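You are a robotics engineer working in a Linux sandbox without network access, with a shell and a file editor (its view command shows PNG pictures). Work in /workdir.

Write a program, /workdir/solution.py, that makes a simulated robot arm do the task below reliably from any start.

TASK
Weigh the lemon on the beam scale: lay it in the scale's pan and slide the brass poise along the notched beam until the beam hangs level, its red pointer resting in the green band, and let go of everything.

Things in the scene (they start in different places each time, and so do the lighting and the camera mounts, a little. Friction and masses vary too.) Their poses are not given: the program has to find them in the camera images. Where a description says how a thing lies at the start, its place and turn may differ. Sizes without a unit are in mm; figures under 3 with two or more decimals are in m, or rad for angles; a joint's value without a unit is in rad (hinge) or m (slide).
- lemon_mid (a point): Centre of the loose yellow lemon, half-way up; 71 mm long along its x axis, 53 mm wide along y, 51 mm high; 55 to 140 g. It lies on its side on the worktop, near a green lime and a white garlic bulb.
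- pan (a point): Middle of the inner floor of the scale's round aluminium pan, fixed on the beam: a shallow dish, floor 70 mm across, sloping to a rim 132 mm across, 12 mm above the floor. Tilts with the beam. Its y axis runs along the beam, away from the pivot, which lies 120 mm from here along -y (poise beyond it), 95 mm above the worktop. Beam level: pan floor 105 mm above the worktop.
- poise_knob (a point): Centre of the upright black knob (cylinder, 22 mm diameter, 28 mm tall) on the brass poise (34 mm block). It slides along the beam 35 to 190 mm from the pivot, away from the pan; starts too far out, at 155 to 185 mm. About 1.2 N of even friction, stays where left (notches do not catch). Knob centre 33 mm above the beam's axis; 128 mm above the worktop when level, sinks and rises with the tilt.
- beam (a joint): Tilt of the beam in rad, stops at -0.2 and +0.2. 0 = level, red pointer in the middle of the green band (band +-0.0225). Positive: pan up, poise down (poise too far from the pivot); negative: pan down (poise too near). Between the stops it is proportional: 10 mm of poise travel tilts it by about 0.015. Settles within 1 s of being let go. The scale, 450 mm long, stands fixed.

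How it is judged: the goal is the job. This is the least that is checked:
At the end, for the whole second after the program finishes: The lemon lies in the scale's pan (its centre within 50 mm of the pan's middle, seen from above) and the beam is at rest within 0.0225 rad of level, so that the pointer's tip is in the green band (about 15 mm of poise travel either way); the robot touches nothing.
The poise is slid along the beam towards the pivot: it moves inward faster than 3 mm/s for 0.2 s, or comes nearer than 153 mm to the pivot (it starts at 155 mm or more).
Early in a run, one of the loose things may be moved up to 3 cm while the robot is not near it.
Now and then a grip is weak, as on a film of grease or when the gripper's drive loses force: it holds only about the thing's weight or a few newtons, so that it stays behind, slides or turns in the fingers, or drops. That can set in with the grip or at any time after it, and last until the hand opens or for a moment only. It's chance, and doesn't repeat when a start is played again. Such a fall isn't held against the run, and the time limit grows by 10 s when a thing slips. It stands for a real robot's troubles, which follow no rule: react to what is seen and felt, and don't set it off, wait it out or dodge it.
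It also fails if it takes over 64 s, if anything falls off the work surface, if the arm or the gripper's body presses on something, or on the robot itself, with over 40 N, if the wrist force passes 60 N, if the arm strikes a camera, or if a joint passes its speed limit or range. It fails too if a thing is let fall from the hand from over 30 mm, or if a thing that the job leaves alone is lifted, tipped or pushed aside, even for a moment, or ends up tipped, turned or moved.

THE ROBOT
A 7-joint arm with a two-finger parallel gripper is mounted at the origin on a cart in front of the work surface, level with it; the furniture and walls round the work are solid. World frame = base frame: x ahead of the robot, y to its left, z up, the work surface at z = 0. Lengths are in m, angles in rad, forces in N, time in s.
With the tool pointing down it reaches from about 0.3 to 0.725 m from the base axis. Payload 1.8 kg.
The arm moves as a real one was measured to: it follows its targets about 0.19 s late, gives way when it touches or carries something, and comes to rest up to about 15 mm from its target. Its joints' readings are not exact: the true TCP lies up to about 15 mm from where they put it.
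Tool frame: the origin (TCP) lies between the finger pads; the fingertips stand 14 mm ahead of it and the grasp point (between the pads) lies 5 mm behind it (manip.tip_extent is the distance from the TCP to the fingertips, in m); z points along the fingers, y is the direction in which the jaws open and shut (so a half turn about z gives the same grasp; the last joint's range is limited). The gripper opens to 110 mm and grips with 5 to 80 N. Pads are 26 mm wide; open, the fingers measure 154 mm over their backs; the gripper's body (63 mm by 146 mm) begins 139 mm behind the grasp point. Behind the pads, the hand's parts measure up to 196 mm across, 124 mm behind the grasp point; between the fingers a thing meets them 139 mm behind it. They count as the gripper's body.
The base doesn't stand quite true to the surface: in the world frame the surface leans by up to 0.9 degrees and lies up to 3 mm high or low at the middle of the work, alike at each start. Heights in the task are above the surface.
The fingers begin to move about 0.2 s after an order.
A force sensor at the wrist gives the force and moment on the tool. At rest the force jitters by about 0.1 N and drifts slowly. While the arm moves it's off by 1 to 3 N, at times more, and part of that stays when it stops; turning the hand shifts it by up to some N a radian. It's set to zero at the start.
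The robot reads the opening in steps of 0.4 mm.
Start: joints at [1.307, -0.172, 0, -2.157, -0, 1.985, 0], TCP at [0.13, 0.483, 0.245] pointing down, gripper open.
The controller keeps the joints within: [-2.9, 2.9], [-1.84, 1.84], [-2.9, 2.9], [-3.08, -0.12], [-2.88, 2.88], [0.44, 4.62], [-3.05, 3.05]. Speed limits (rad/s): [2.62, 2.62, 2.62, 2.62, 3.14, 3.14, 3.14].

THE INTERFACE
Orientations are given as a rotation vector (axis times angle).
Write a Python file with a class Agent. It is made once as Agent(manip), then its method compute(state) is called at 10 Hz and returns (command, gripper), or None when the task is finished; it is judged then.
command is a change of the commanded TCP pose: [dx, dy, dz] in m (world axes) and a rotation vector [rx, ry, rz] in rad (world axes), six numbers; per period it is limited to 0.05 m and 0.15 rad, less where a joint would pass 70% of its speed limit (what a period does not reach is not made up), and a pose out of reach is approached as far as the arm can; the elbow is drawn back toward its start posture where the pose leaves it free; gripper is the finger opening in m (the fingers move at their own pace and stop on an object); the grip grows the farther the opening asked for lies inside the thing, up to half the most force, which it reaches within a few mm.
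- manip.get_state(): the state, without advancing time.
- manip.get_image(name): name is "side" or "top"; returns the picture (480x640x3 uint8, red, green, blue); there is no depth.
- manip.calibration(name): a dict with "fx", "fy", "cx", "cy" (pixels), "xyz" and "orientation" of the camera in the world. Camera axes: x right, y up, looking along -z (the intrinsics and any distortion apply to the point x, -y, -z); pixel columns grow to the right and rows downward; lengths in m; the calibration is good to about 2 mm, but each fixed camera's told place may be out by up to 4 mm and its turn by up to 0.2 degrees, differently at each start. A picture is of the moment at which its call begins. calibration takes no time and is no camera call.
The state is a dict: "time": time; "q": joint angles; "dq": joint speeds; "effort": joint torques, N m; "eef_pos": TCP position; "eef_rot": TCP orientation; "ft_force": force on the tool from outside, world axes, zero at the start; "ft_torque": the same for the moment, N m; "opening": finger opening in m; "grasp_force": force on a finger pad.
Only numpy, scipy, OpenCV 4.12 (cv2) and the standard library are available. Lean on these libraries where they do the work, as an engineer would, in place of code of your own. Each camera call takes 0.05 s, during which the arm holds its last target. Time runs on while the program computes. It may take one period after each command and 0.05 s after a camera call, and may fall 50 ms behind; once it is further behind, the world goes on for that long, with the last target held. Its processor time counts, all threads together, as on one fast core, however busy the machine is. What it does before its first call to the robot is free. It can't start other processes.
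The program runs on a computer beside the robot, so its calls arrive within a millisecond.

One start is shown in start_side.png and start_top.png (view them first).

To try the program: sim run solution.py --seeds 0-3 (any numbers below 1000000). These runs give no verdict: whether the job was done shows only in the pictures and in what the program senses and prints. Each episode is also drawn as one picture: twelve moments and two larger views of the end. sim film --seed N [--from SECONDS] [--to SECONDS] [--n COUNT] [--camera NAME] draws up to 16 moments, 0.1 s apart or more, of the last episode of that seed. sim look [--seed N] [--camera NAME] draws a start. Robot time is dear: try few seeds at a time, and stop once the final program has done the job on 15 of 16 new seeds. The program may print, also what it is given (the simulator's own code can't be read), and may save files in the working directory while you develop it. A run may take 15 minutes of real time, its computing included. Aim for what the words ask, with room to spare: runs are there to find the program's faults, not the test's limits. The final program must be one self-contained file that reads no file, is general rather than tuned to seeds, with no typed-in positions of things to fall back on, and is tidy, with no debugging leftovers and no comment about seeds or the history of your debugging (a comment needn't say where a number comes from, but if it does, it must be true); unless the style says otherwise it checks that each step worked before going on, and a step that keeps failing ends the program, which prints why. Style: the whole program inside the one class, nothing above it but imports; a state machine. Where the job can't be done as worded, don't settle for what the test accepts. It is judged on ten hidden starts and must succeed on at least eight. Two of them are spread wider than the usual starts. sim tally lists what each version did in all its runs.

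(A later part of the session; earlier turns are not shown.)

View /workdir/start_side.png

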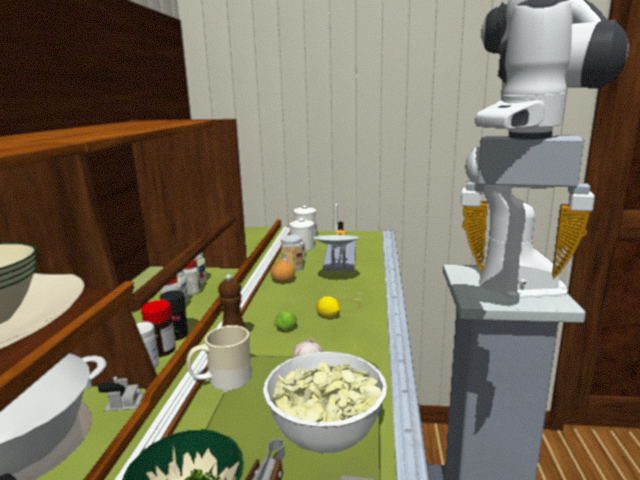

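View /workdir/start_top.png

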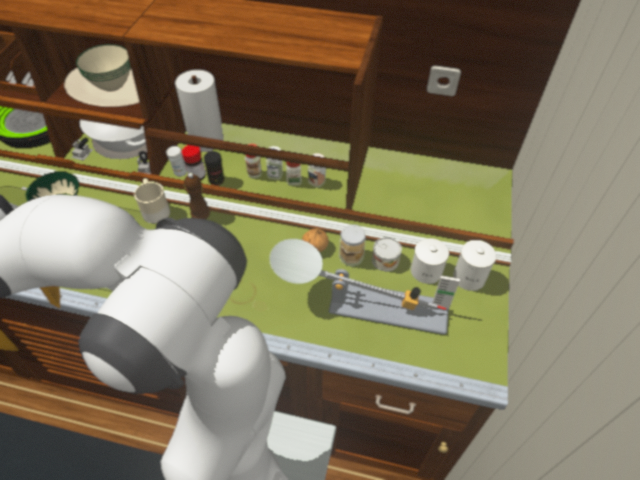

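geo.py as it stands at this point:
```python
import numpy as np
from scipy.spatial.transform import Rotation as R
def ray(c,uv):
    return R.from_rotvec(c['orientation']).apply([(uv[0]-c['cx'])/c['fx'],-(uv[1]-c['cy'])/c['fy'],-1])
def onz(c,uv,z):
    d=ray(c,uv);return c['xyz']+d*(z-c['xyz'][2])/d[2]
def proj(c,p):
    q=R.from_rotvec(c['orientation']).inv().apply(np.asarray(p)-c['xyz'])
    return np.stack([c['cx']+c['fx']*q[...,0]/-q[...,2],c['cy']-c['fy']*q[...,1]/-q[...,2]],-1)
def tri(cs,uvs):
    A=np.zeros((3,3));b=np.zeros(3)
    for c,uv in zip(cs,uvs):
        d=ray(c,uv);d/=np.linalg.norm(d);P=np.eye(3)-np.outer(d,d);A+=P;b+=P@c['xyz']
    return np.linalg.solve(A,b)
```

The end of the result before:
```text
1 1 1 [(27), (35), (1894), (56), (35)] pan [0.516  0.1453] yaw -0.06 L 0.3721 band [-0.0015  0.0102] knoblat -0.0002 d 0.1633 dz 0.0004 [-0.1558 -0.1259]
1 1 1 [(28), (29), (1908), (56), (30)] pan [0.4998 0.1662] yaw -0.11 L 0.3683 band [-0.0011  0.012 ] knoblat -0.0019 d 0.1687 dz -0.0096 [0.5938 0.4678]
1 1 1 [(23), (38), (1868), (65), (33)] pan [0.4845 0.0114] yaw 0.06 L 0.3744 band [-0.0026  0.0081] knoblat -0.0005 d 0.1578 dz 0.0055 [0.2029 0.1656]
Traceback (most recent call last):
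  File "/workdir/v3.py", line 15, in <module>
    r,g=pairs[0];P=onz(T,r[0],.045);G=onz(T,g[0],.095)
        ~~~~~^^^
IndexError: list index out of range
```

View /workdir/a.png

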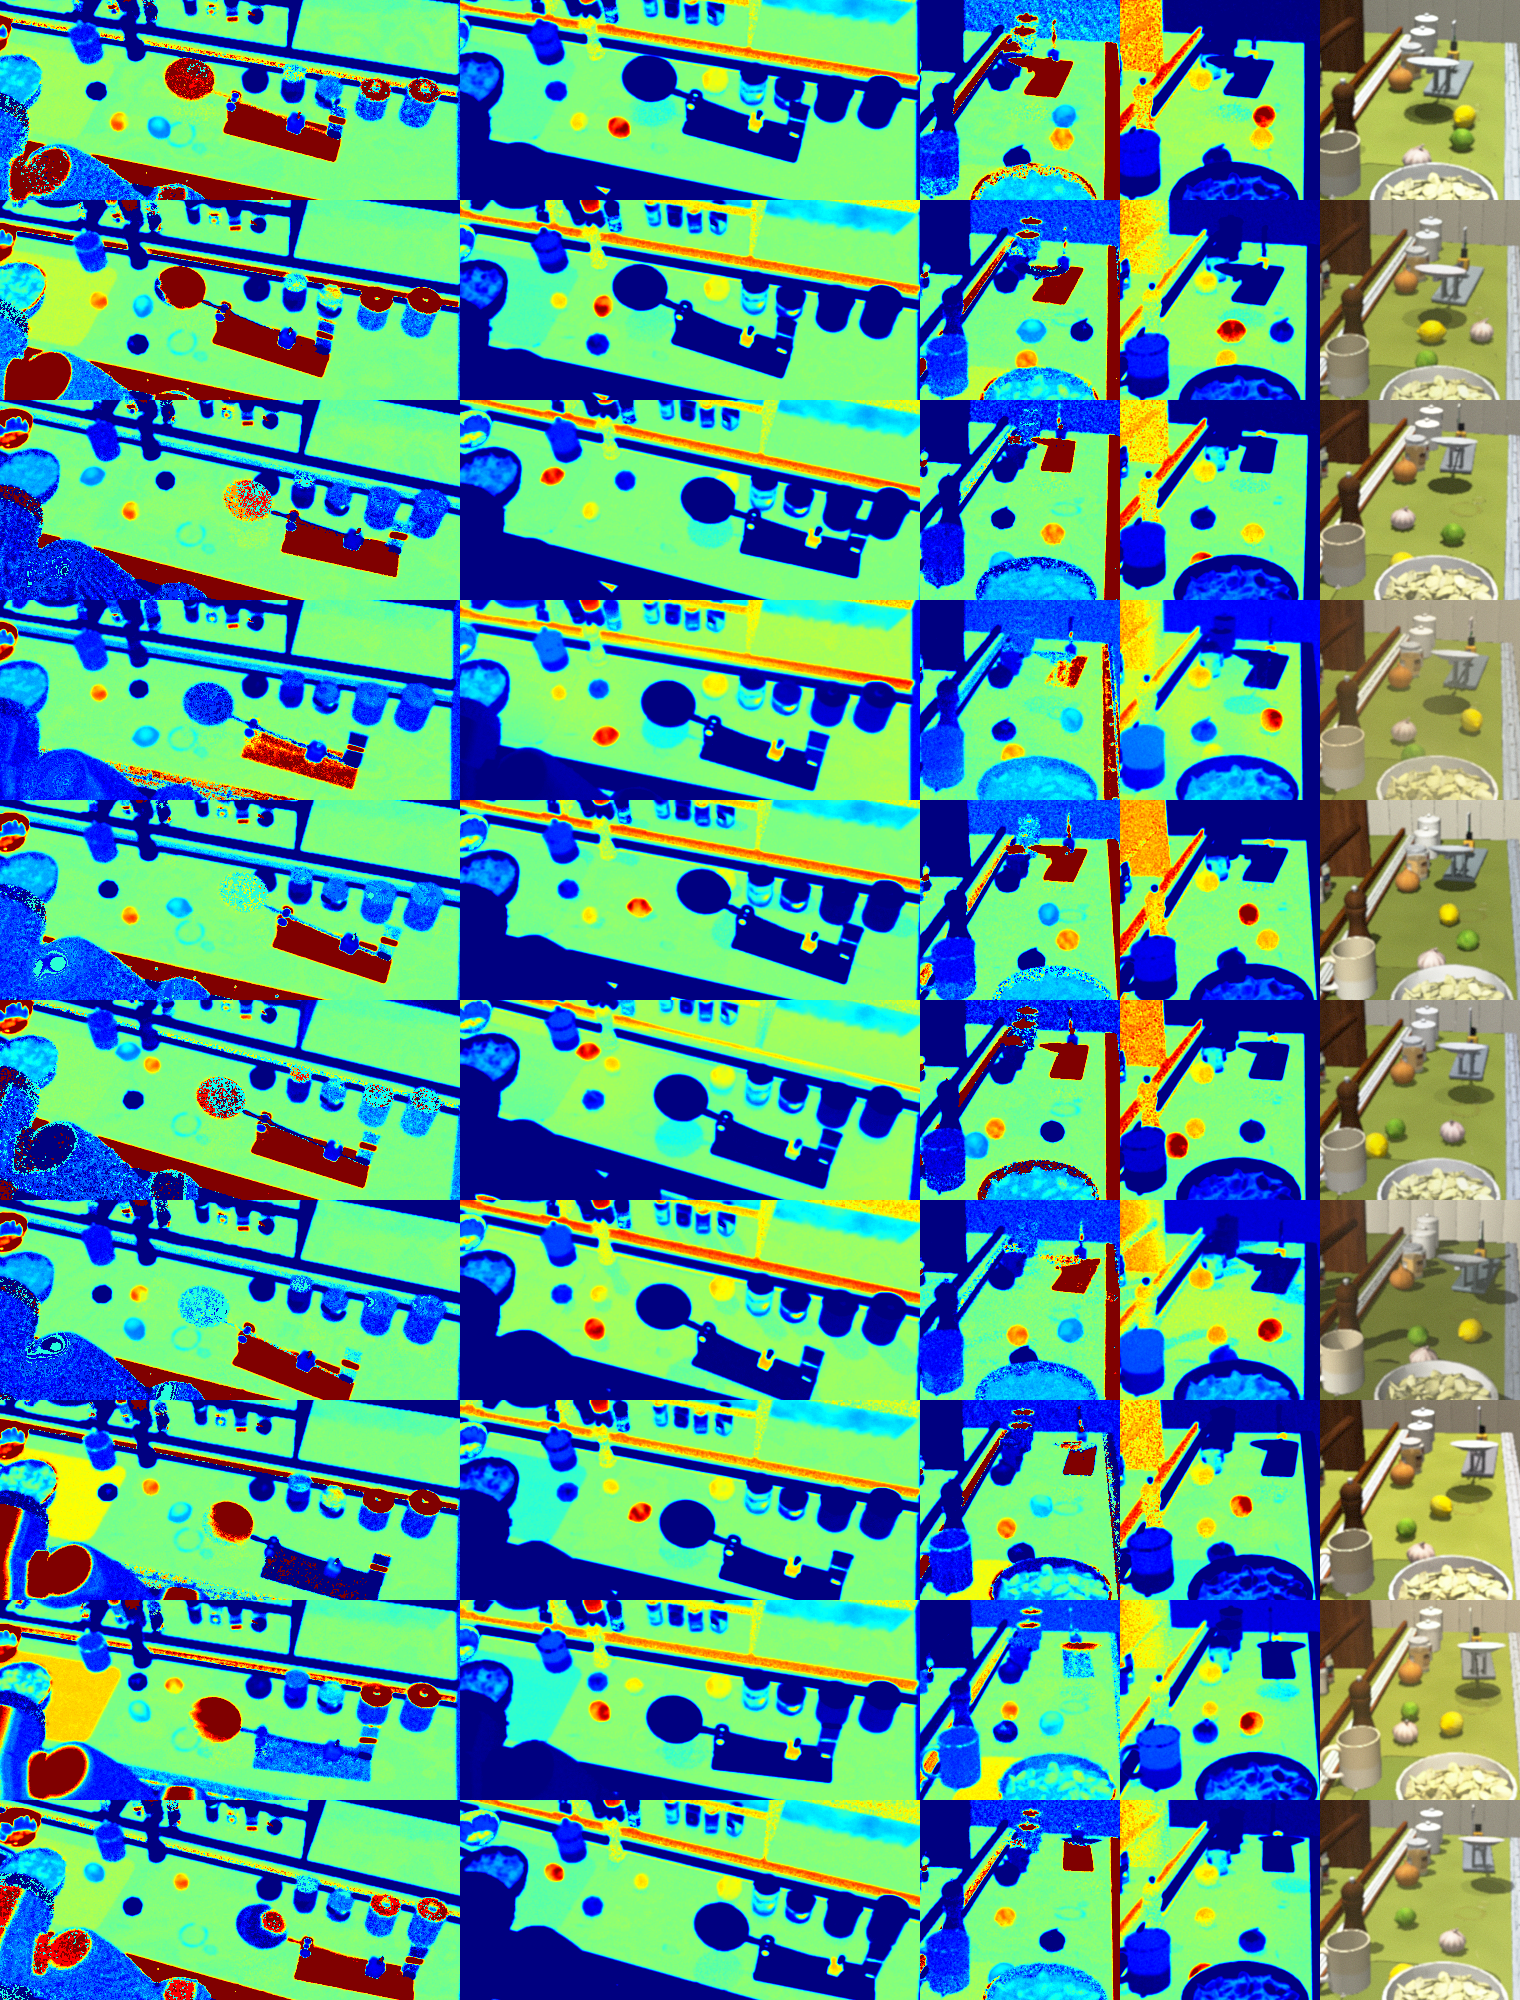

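```bash
cd /workdir; python3 - <<'E'
s=open('v3.py').read()
s=s.replace("rows=[]","""from scipy import ndimage as ni
def spots(sc,th):
    sc=cv2.GaussianBlur(sc,(0,0),.7);out=[]
    for y,x in np.argwhere((sc==cv2.dilate(sc,np.ones((15,15))))&(sc>th)):
        if not(12<y<468 and 12<x<628): continue
        w=np.maximum(sc[y-12:y+13,x-12:x+13]-.45*sc[y,x],0);lab=ni.label(w>0)[0];w*=lab==lab[12,12]
        out.append((np.array(ni.center_of_mass(w))[::-1]+[x-12,y-12],round(float(sc[y,x]),2)))
    return out
rows=[]""")
a=s.index("  red=");b=s.index("  pairs=")
s=s[:a]+"  r_,g_,b_=cv2.split(im);red=spots(r_-g_-abs(g_-b_),.08);gr=spots(g_-r_-.3*abs(g_-b_),.04);print(len(red),len(gr),end=' ')\n"+s[b:]
open('v3.py','w').write(s)
E
python3 v3.py | sed 's/np.int32//g'
```

View /workdir/a.png

```text
7 48 1 1 1 [0.4, 0.12, (1894), (56), (35)] pan [0.516  0.1453] yaw -0.06 L 0.3718 band [-0.0003  0.0102] knoblat -0.0003 d 0.1633 dz 0.0004 [-0.1558 -0.1259]
6 54 1 1 1 [0.41, 0.11, (1908), (56), (30)] pan [0.4998 0.1662] yaw -0.11 L 0.3680 band [-0.0007  0.0118] knoblat -0.0021 d 0.1687 dz -0.0096 [0.5938 0.4678]
7 25 1 1 1 [0.39, 0.15, (1868), (65), (33)] pan [0.4845 0.0114] yaw 0.06 L 0.3742 band [-0.0014  0.0088] knoblat -0.0003 d 0.1578 dz 0.0055 [0.2029 0.1656]
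5 9 1 1 1 [0.32, 0.11, (1901), (44)] pan [0.4641 0.083 ] yaw -0.09 L 0.3696 band [-0.0004  0.0113] knoblat -0.0030 d nan dz nan 
6 51 2 1 1 [0.32, 0.13, (1814), (63), (24)] pan [0.5045 0.0237] yaw -0.11 L 0.3705 band [-0.0002  0.012 ] knoblat -0.0026 d 0.1718 dz -0.0102 [-0.4002 -0.2907]
6 10 1 1 1 [0.16, 0.09, (1876), (44), (30)] pan [0.4528 0.0607] yaw -0.02 L 0.3718 band [-0.0017  0.0124] knoblat -0.0059 d 0.1842 dz -0.0014 [-0.28   -0.2056]
7 26 1 1 1 [0.21, 0.15, (1894), (65)] pan [0.4402 0.1029] yaw -0.11 L 0.3678 band [-0.0004  0.0089] knoblat 0.0001 d nan dz nan 
6 153 1 1 1 [0.41, 0.13, (2035), (61), (33)] pan [0.4142 0.036 ] yaw -0.03 L 0.3709 band [-0.0044  0.0089] knoblat 0.0011 d 0.1545 dz 0.0011 [0.2067 0.1397]
5 124 1 1 1 [0.4, 0.17, (2034), (66), (22)] pan [0.4183 0.0636] yaw 0.10 L 0.3712 band [-0.0009  0.0128] knoblat -0.0032 d 0.1806 dz 0.0032 [0.4405 0.3213]
6 44 1 1 1 [0.21, 0.13, (1981), (69), (29)] pan [ 0.4275 -0.0328] yaw 0.10 L 0.3717 band [-0.0032  0.0121] knoblat -0.0025 d 0.1771 dz -0.0100 [-0.726  -0.5877]
[ WARN:0@1.128] global loadsave.cpp:1063 imwrite_ Unsupported depth image for selected encoder is fallbacked to CV_8U.
```

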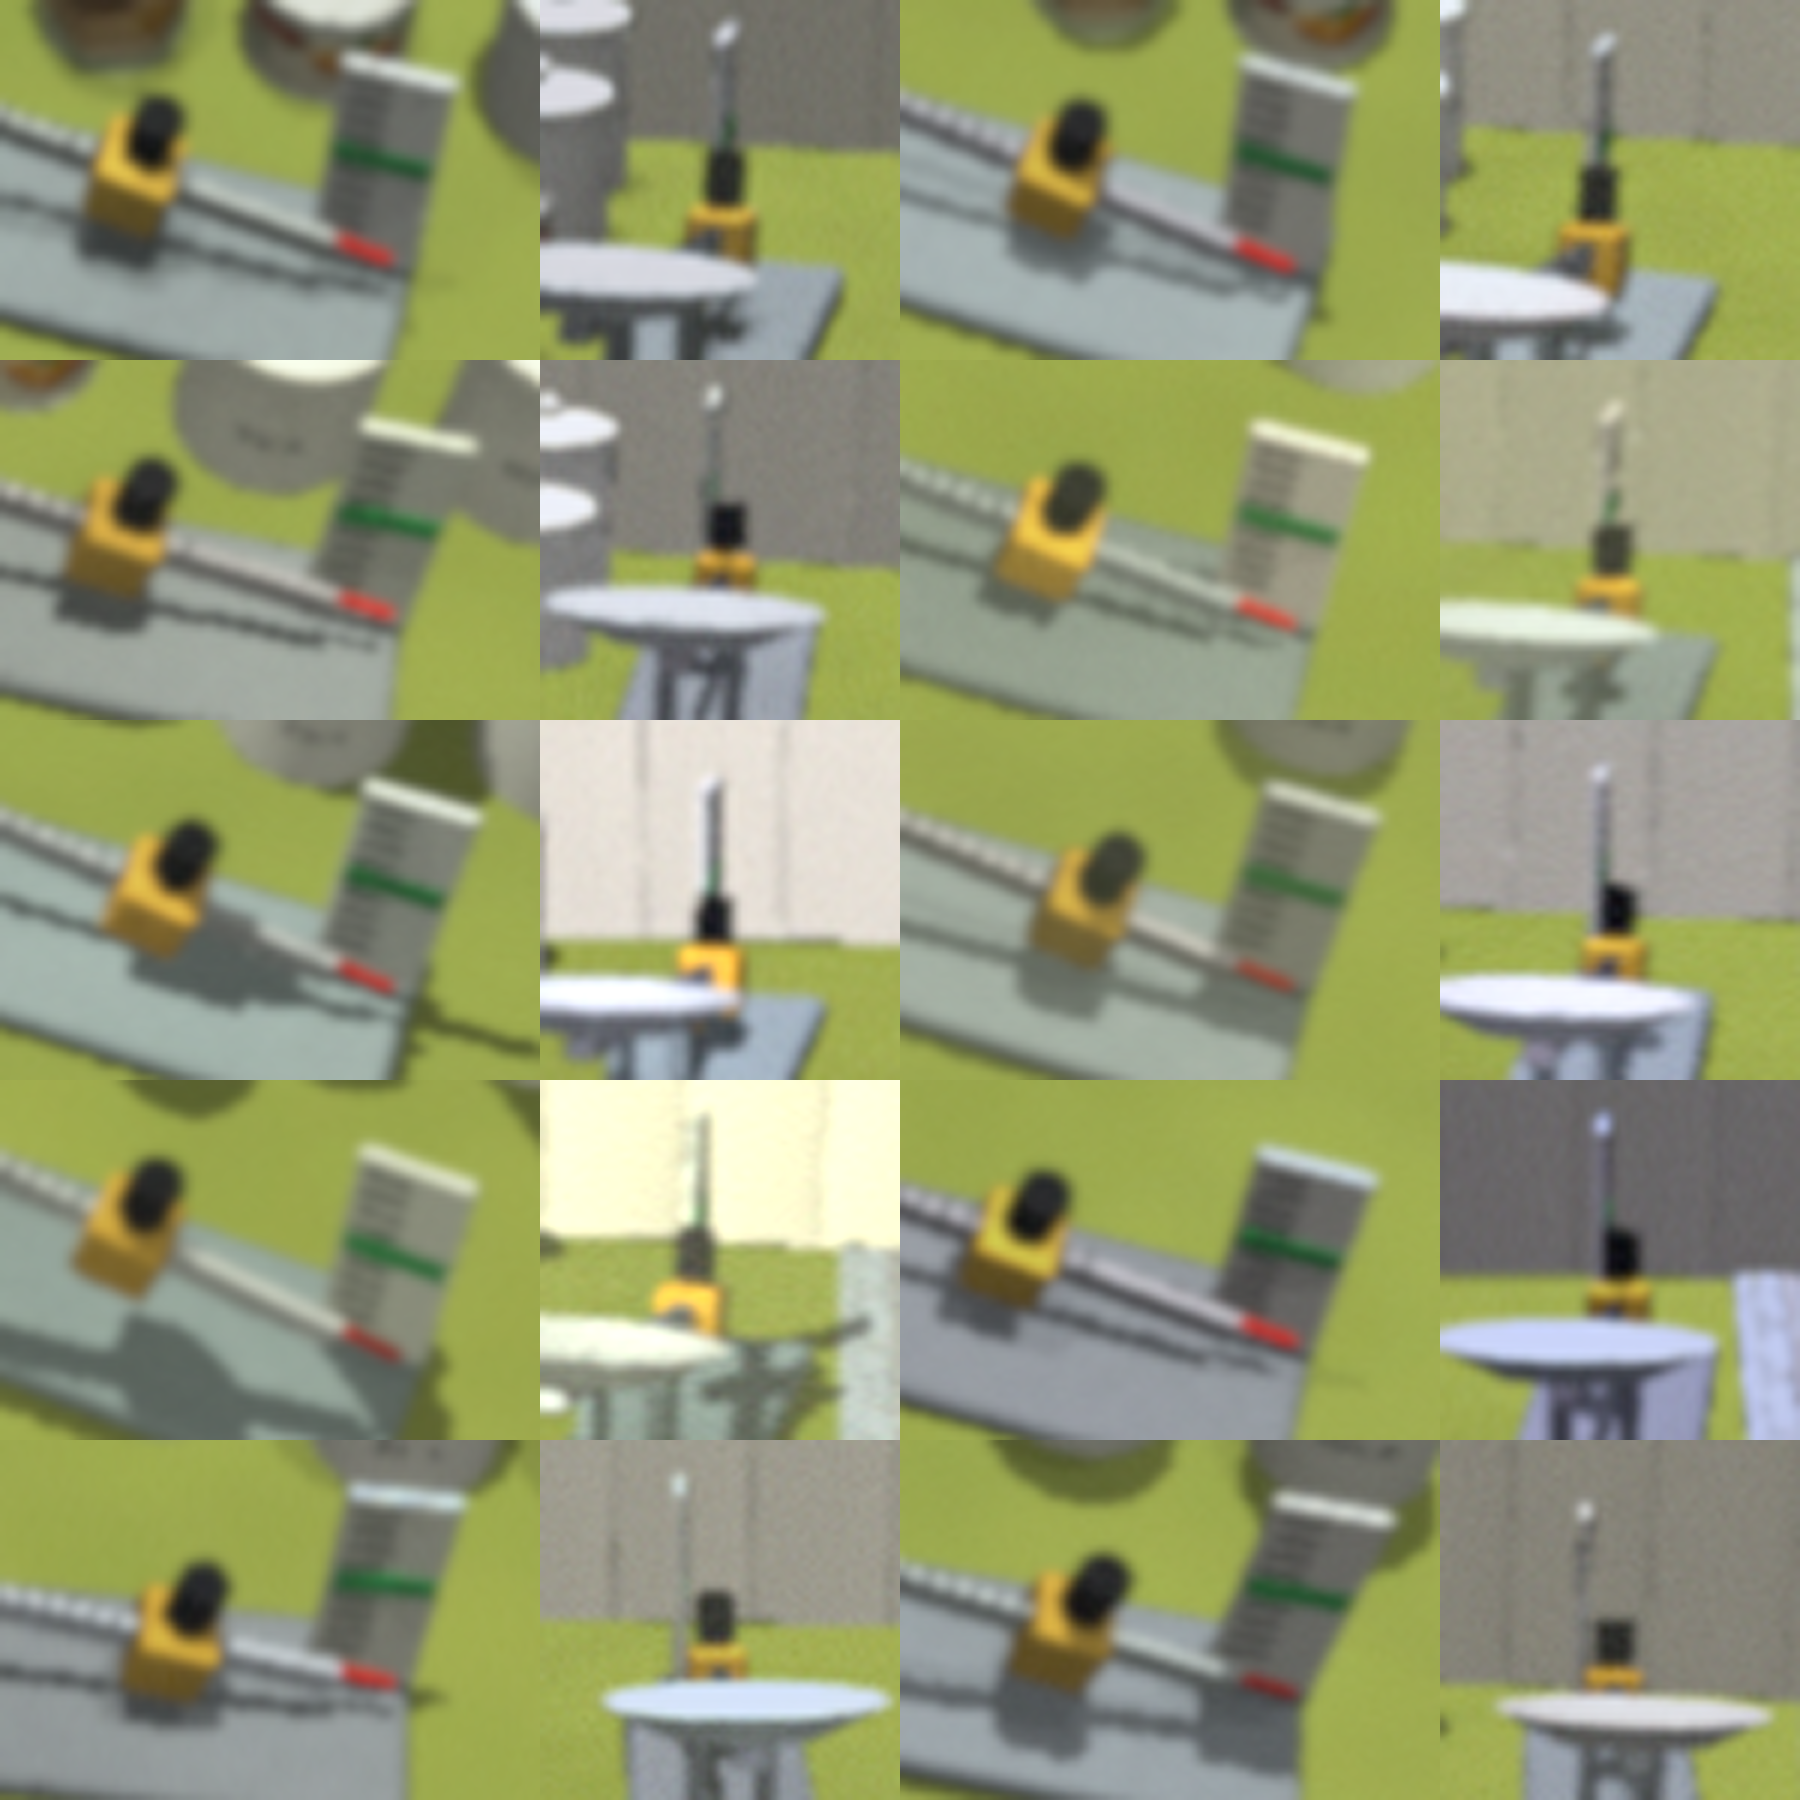

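```bash
cd /workdir; cat > v4.py <<'E'
import pickle,glob,cv2,numpy as np
from geo import *
from scipy import ndimage as ni
def norm(c,im):
    g=np.stack(np.meshgrid(np.linspace(.35,.6,30),np.linspace(-.3,.4,40),[0]),-1).reshape(-1,3);u=proj(c,g).astype(int)
    return (im*(np.array([.61,.66,.31])/np.median(im[u[:,1],u[:,0]],0))).astype(np.float32)
rows=[]
for f in sorted(glob.glob('d/look*'))+glob.glob('d/probe*'):
  c,l,tr=pickle.load(open(f,'rb'));e=l[2 if 'probe' in f else -1]
  M={}
  for n in c:
    h,s,v=cv2.split(cv2.cvtColor(cv2.GaussianBlur(norm(c[n],e[n]),(0,0),.7),cv2.COLOR_RGB2HSV))
    top=(h>55)&(h<92)&(s>.33)&(s<.68)&~((h>75)&(s>.57))
    lem=(h>44)&(h<60)&(s>.62)&(v>.4)
    lem=ni.binary_opening(lem,iterations=1)
    if n=='top':
      lab,k=ni.label(lem);i=np.argmax(np.bincount(lab.ravel())[1:])+1;L=onz(c[n],ni.center_of_mass(lab==i)[::-1],.025);print(L,np.sort(np.bincount(lab.ravel())[1:])[-3:])
    M[n]=ni.binary_opening(~(top|ni.binary_dilation(lem,iterations=2)),iterations=1)
  g=np.stack(np.meshgrid(np.arange(.3,.76,.005),np.arange(0,.7,.005),np.arange(.02,.2,.005),indexing='ij'),-1)
  occ=np.ones(g.shape[:3],bool)
  for n in c:
    u=proj(c[n],g.reshape(-1,3));occ&=ni.map_coordinates(M[n],u.T[::-1],order=0,mode='nearest').reshape(occ.shape)
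  for k in range(1,occ.shape[2]):
    occ[...,k]&=ni.binary_dilation(occ[...,k-1]) if k%2 else occ[...,k-1]
  H=(occ*g[...,2]).max(2)
  im=cv2.resize(cv2.applyColorMap((H*1250).astype(np.uint8)[::-1,::-1],cv2.COLORMAP_TURBO),None,fx=4,fy=4,interpolation=0)
  P=lambda x,y:(int((.6975-y)*800),int((.7575-x)*800))
  cv2.circle(im,P(*L[:2]),24,(0,255,255),2)
  for x,y,r in((.621,.515,.042),(.653,.39,.028),(.434,.623,.085)):cv2.circle(im,P(x,y),int(r*800),(255,255,255),1)
  rows.append(im)
rows.append(im*0)
cv2.imwrite('a.png',np.vstack([np.hstack(rows[i:i+3]) for i in range(0,12,3)]))
E
python3 v4.py
```

View /workdir/a.png

```text
[0.43268897 0.21323149 0.025     ] [  8  51 351]
[0.4991389  0.28420642 0.025     ] [ 44 229]
[0.52884212 0.48309068 0.025     ] [332]
[0.40967006 0.24740852 0.025     ] [ 41 389]
[0.4984303  0.20730906 0.025     ] [  8 353]
[0.60737394 0.40519955 0.025     ] [  5  14 272]
[0.4046597  0.28602171 0.025     ] [369]
[0.49332004 0.19727249 0.025     ] [ 81 219]
[0.47628365 0.29279169 0.025     ] [ 12 213]
[0.54525873 0.50159991 0.025     ] [115 261]
[0.55360359 0.47809212 0.025     ] [322]
```

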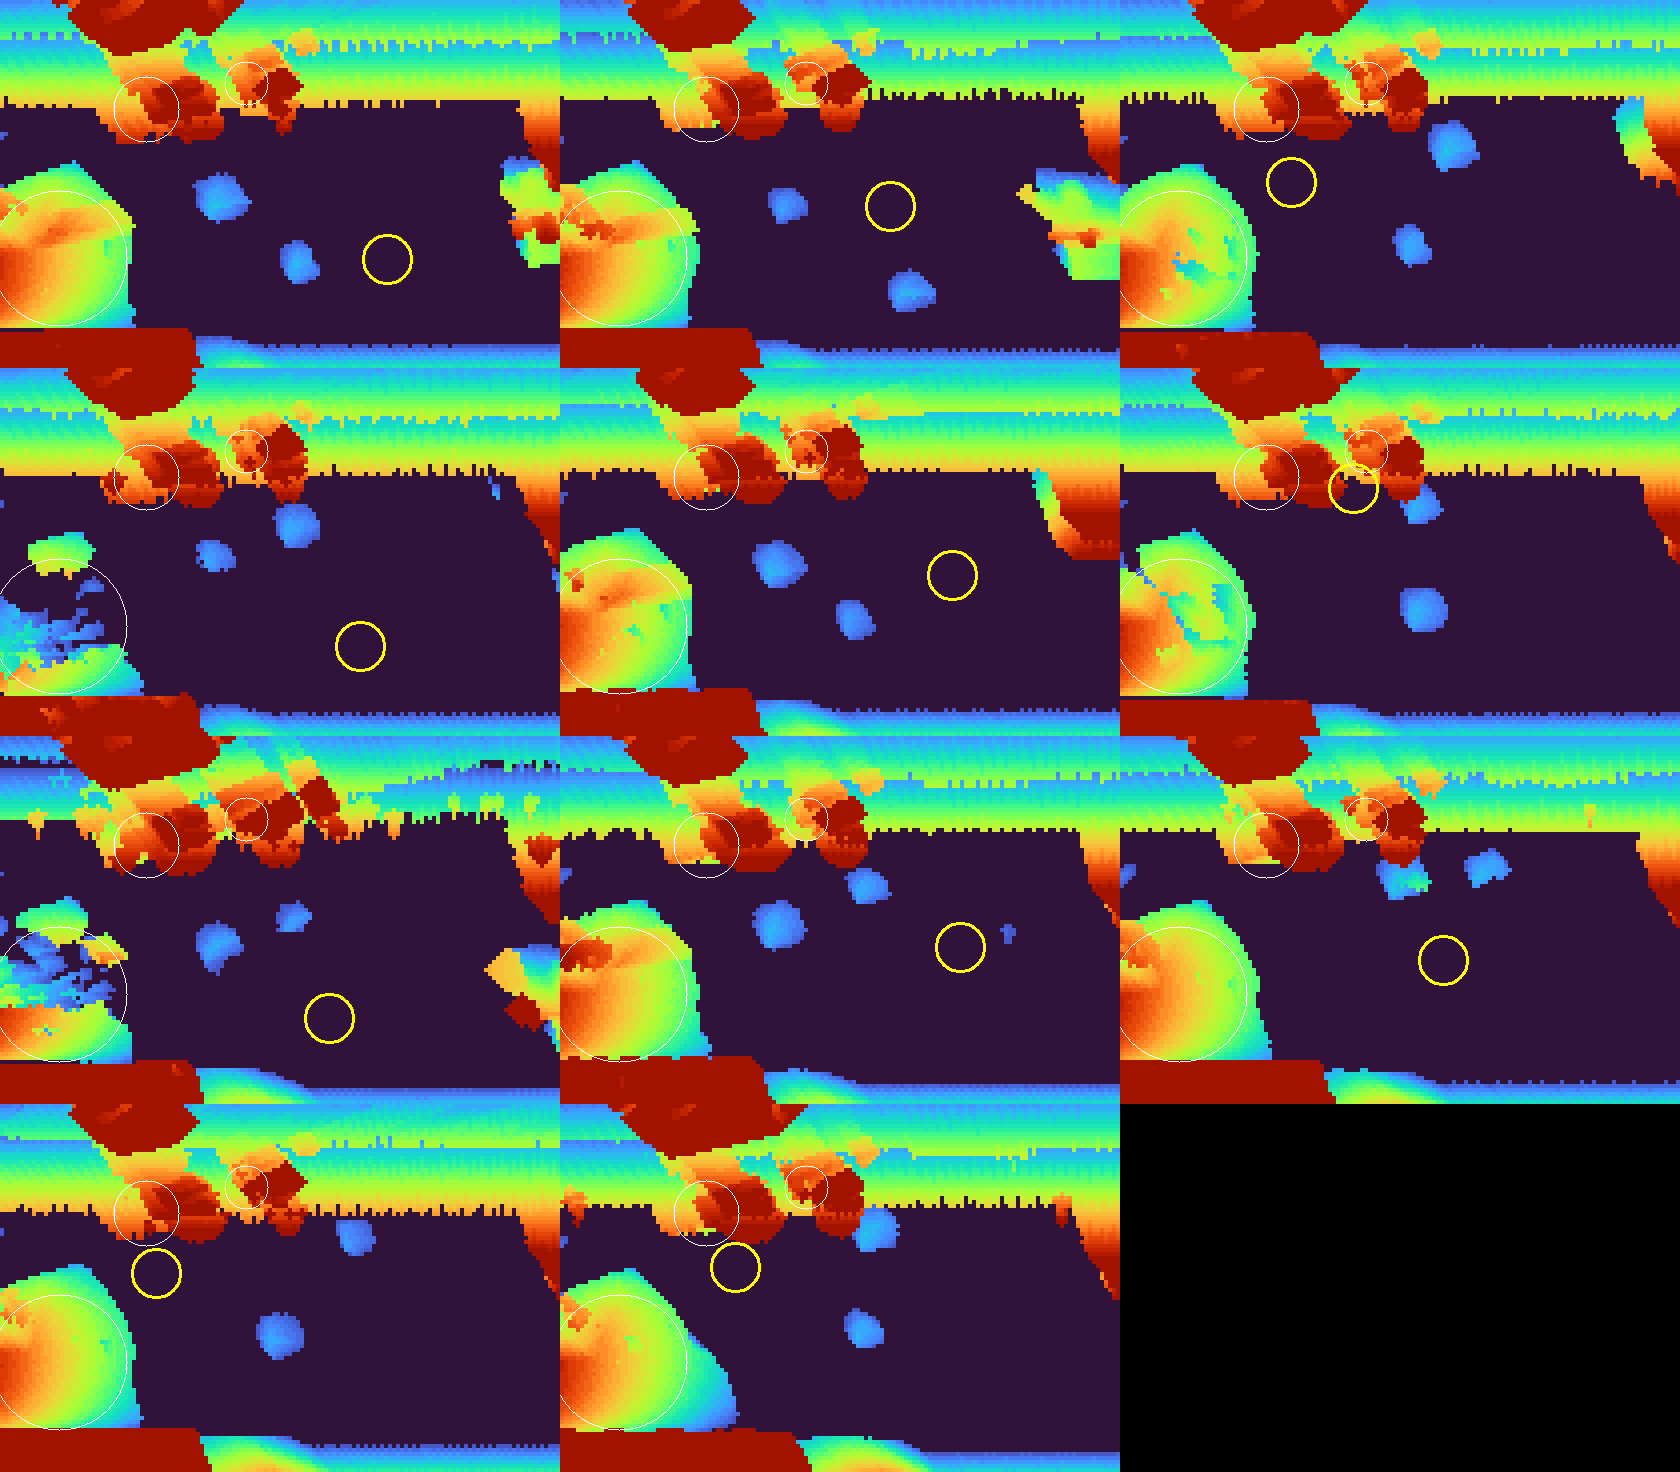

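```bash
cd /workdir; cat > v5.py <<'E'
import pickle,glob,cv2,numpy as np
from geo import *
from scipy import ndimage as ni
np.set_printoptions(precision=1,suppress=True,linewidth=200)
def gain(c,im):
    g=np.stack(np.meshgrid(np.linspace(.35,.6,30),np.linspace(-.3,.4,40),[0]),-1).reshape(-1,3);u=proj(c,g).astype(int)
    return (np.array([.61,.66,.31])/np.median(im[u[:,1],u[:,0]],0)).astype(np.float32)
def fit(c,im,st):
    h,s,v=cv2.split(cv2.cvtColor(im,cv2.COLOR_RGB2HSV))
    m=((h>29)&(h<50)&(s>.52)).astype(np.float32)
    r=R.from_rotvec(st['eef_rot']);p=st['eef_pos'];K=3;N=121
    u0=proj(c,p+r.apply([0,0,-.02])).round()
    def sil(up):
        out=np.zeros((N*K,N*K),np.uint8)
        for sy in(-1,1):
            pts=[[sx*(.0105+.04*a),sy*(st['opening']/2+t),.014-a] for sx in(-1,1) for a in(0,up) for t in(0,.003+.41*a)]
            q=((proj(c,p+r.apply(pts))-u0+N/2)*K-.5)*16
            cv2.fillConvexPoly(out,cv2.convexHull(q.round().astype(np.int32)),1,shift=4)
        return out
    core=sil(.055);full=sil(.081)
    ker=core*1.-(cv2.dilate(core,np.ones((6*K+1,)*2))>full)
    S=14
    patch=cv2.resize(cv2.getRectSubPix(m,(N+2*S,)*2,tuple(u0)),None,fx=K,fy=K)
    sc=cv2.matchTemplate(patch,ker.astype(np.float32),cv2.TM_CCORR)/core.sum()
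    _,b,_,loc=cv2.minMaxLoc(sc);sh=np.array(loc)/K-S
    vis=cv2.resize(cv2.getRectSubPix(im,(N,N),tuple(u0+sh)),None,fx=K,fy=K,interpolation=cv2.INTER_CUBIC)*255
    cv2.drawContours(vis,cv2.findContours(core,0,1)[0],-1,(0,0,255),1)
    return sh,b,vis[:,:,::-1].clip(0,255).astype(np.uint8)
V=[]
for f in sorted(glob.glob('d/look*'))+glob.glob('d/probe*'):
  c,l,tr=pickle.load(open(f,'rb'));G={n:gain(c[n],l[2][n]) for n in c}
  for e in ([l[0]] if 'look' in f else [l[i] for i in (0,3,4,5,6,9,10)]):
    o=[fit(c[n],e[n]*G[n],e['st']) for n in c];p=e['st']['eef_pos']
    print(e['name'],[(a[0],round(a[1],2)) for a in o],(tri(c.values(),[proj(c[n],p)+a[0] for n,a in zip(c,o)])-p)*1000)
    V+=[a[2] for a in o]
V=V[10:];V+=[V[0]*0]*(-len(V)%6)
cv2.imwrite('a.png',np.vstack([np.hstack(V[i:i+6]) for i in range(0,len(V),6)]))
V=[]
for f in sorted(glob.glob('d/look*')):
  c,l,tr=pickle.load(open(f,'rb'));T=c['top'];im=l[-1]['top']*gain(T,l[-1]['top'])
  h,s,v=cv2.split(cv2.cvtColor(im,cv2.COLOR_RGB2HSV));m=ni.binary_opening((h>41)&(h<62)&((im[...,0]-im[...,2]>.42)|(s>.68)))
  lab,k=ni.label(m);A=np.bincount(lab.ravel())[1:];m=lab==np.argmax(A)+1
  uv=np.argwhere(m)[:,::-1];P=np.array([onz(T,u,.025) for u in uv]);L=P.mean(0);t=(L-T['xyz'])[:2]/(L-T['xyz'])[2]
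  w,E=np.linalg.eigh(np.cov(P[:,:2].T)-np.outer(t,t)*.0255**2/4);print(np.sort(A)[-3:],4000*np.sqrt(w))
  u0=uv.mean(0).round();vis=(cv2.resize(cv2.getRectSubPix(im,(41,41),tuple(u0)),None,fx=9,fy=9,interpolation=cv2.INTER_CUBIC)*255).clip(0,255).astype(np.uint8)
  cv2.drawContours(vis,cv2.findContours(cv2.resize(cv2.getRectSubPix(m.astype(np.uint8),(41,41),tuple(u0)),None,fx=9,fy=9,interpolation=0),0,1)[0],-1,(0,0,255),1)
  q=((proj(T,L+np.outer([-.035,.035],np.r_[E[:,1],0]))-u0+20.5)*9).astype(int);cv2.line(vis,q[0],q[1],(255,0,0));V.append(vis[:,:,::-1])
cv2.imwrite('b.png',np.vstack([np.hstack(V[i:i+5]) for i in (0,5)]))
E
python3 v5.py
```

View /workdir/a.png

View /workdir/b.png

```text
start [(array([  6., -14.]), 0.39), (array([ 4.3, 10.3]), 0.55)] [-20.4 -32.4  13.5]
start [(array([1., 3.]), 0.66), (array([ 6., 10.]), 0.64)] [ -9.8 -15.9 -12. ]
start [(array([3.7, 2.7]), 0.72), (array([5.3, 8. ]), 0.68)] [-10.2 -14.3  -9.5]
start [(array([2.7, 5. ]), 0.59), (array([4.7, 6.3]), 0.7)] [ -7.3  -8.7 -11.5]
start [(array([0.7, 7. ]), 0.67), (array([4. , 4.3]), 0.75)] [ -2.3  -3.3 -13.6]
start [(array([4. , 4.7]), 0.71), (array([2.7, 6.3]), 0.74)] [ -8.2  -6.4 -10.3]
start [(array([-0.7,  2.3]), 0.69), (array([2.7, 9. ]), 0.77)] [ -7.9 -11.5  -9.6]
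start [(array([3.3, 3.3]), 0.65), (array([4.7, 6.3]), 0.73)] [ -8.2 -10.5  -9.4]
start [(array([3.3, 0.7]), 0.46), (array([2.7, 4. ]), 0.76)] [-6.9 -7.6 -3.5]
start [(array([0.7, 6. ]), 0.64), (array([4.3, 3.3]), 0.79)] [ -1.5  -4.2 -11.3]
start [(array([3. , 2.7]), 0.69), (array([2.7, 8. ]), 0.72)] [-10.   -9.4  -8.7]
lemon [(array([4.3, 2.3]), 0.88), (array([ -9.3, -13.7]), 0.0)] [ 1.6 29.  17.8]
pan [(array([3., 1.]), 0.79), (array([-4.,  5.]), 0.37)] [-10.6   5.6  -2.9]
knob0 [(array([1.7, 1.3]), 0.83), (array([-6.,  4.]), 0.86)] [-8.1 10.9 -3.6]
knob90 [(array([ 3. , -6.7]), 0.33), (array([-5.7,  2.7]), 0.39)] [-16.1  10.3  19.6]
knob0in [(array([2.3, 1.3]), 0.85), (array([-5.7,  4.3]), 0.85)] [-9.7 10.1 -3.2]
right [(array([0.7, 1. ]), 0.85), (array([-7.3,  2.7]), 0.89)] [-4.8 13.  -2.9]
[ 62 372] [50.4 63.7]
[ 55 269] [49.5 65.5]
[ 60 312] [43.9 64.2]
[  8  95 371] [46.3 66.6]
[ 78 303] [37.9 69. ]
[ 34  47 292] [45.  64.5]
[  8  31 349] [49.  63.8]
[  8  59 249] [38.8 74. ]
[ 70 244] [54.5 67.6]
[ 48 184 247] [42.7 61.1]
```

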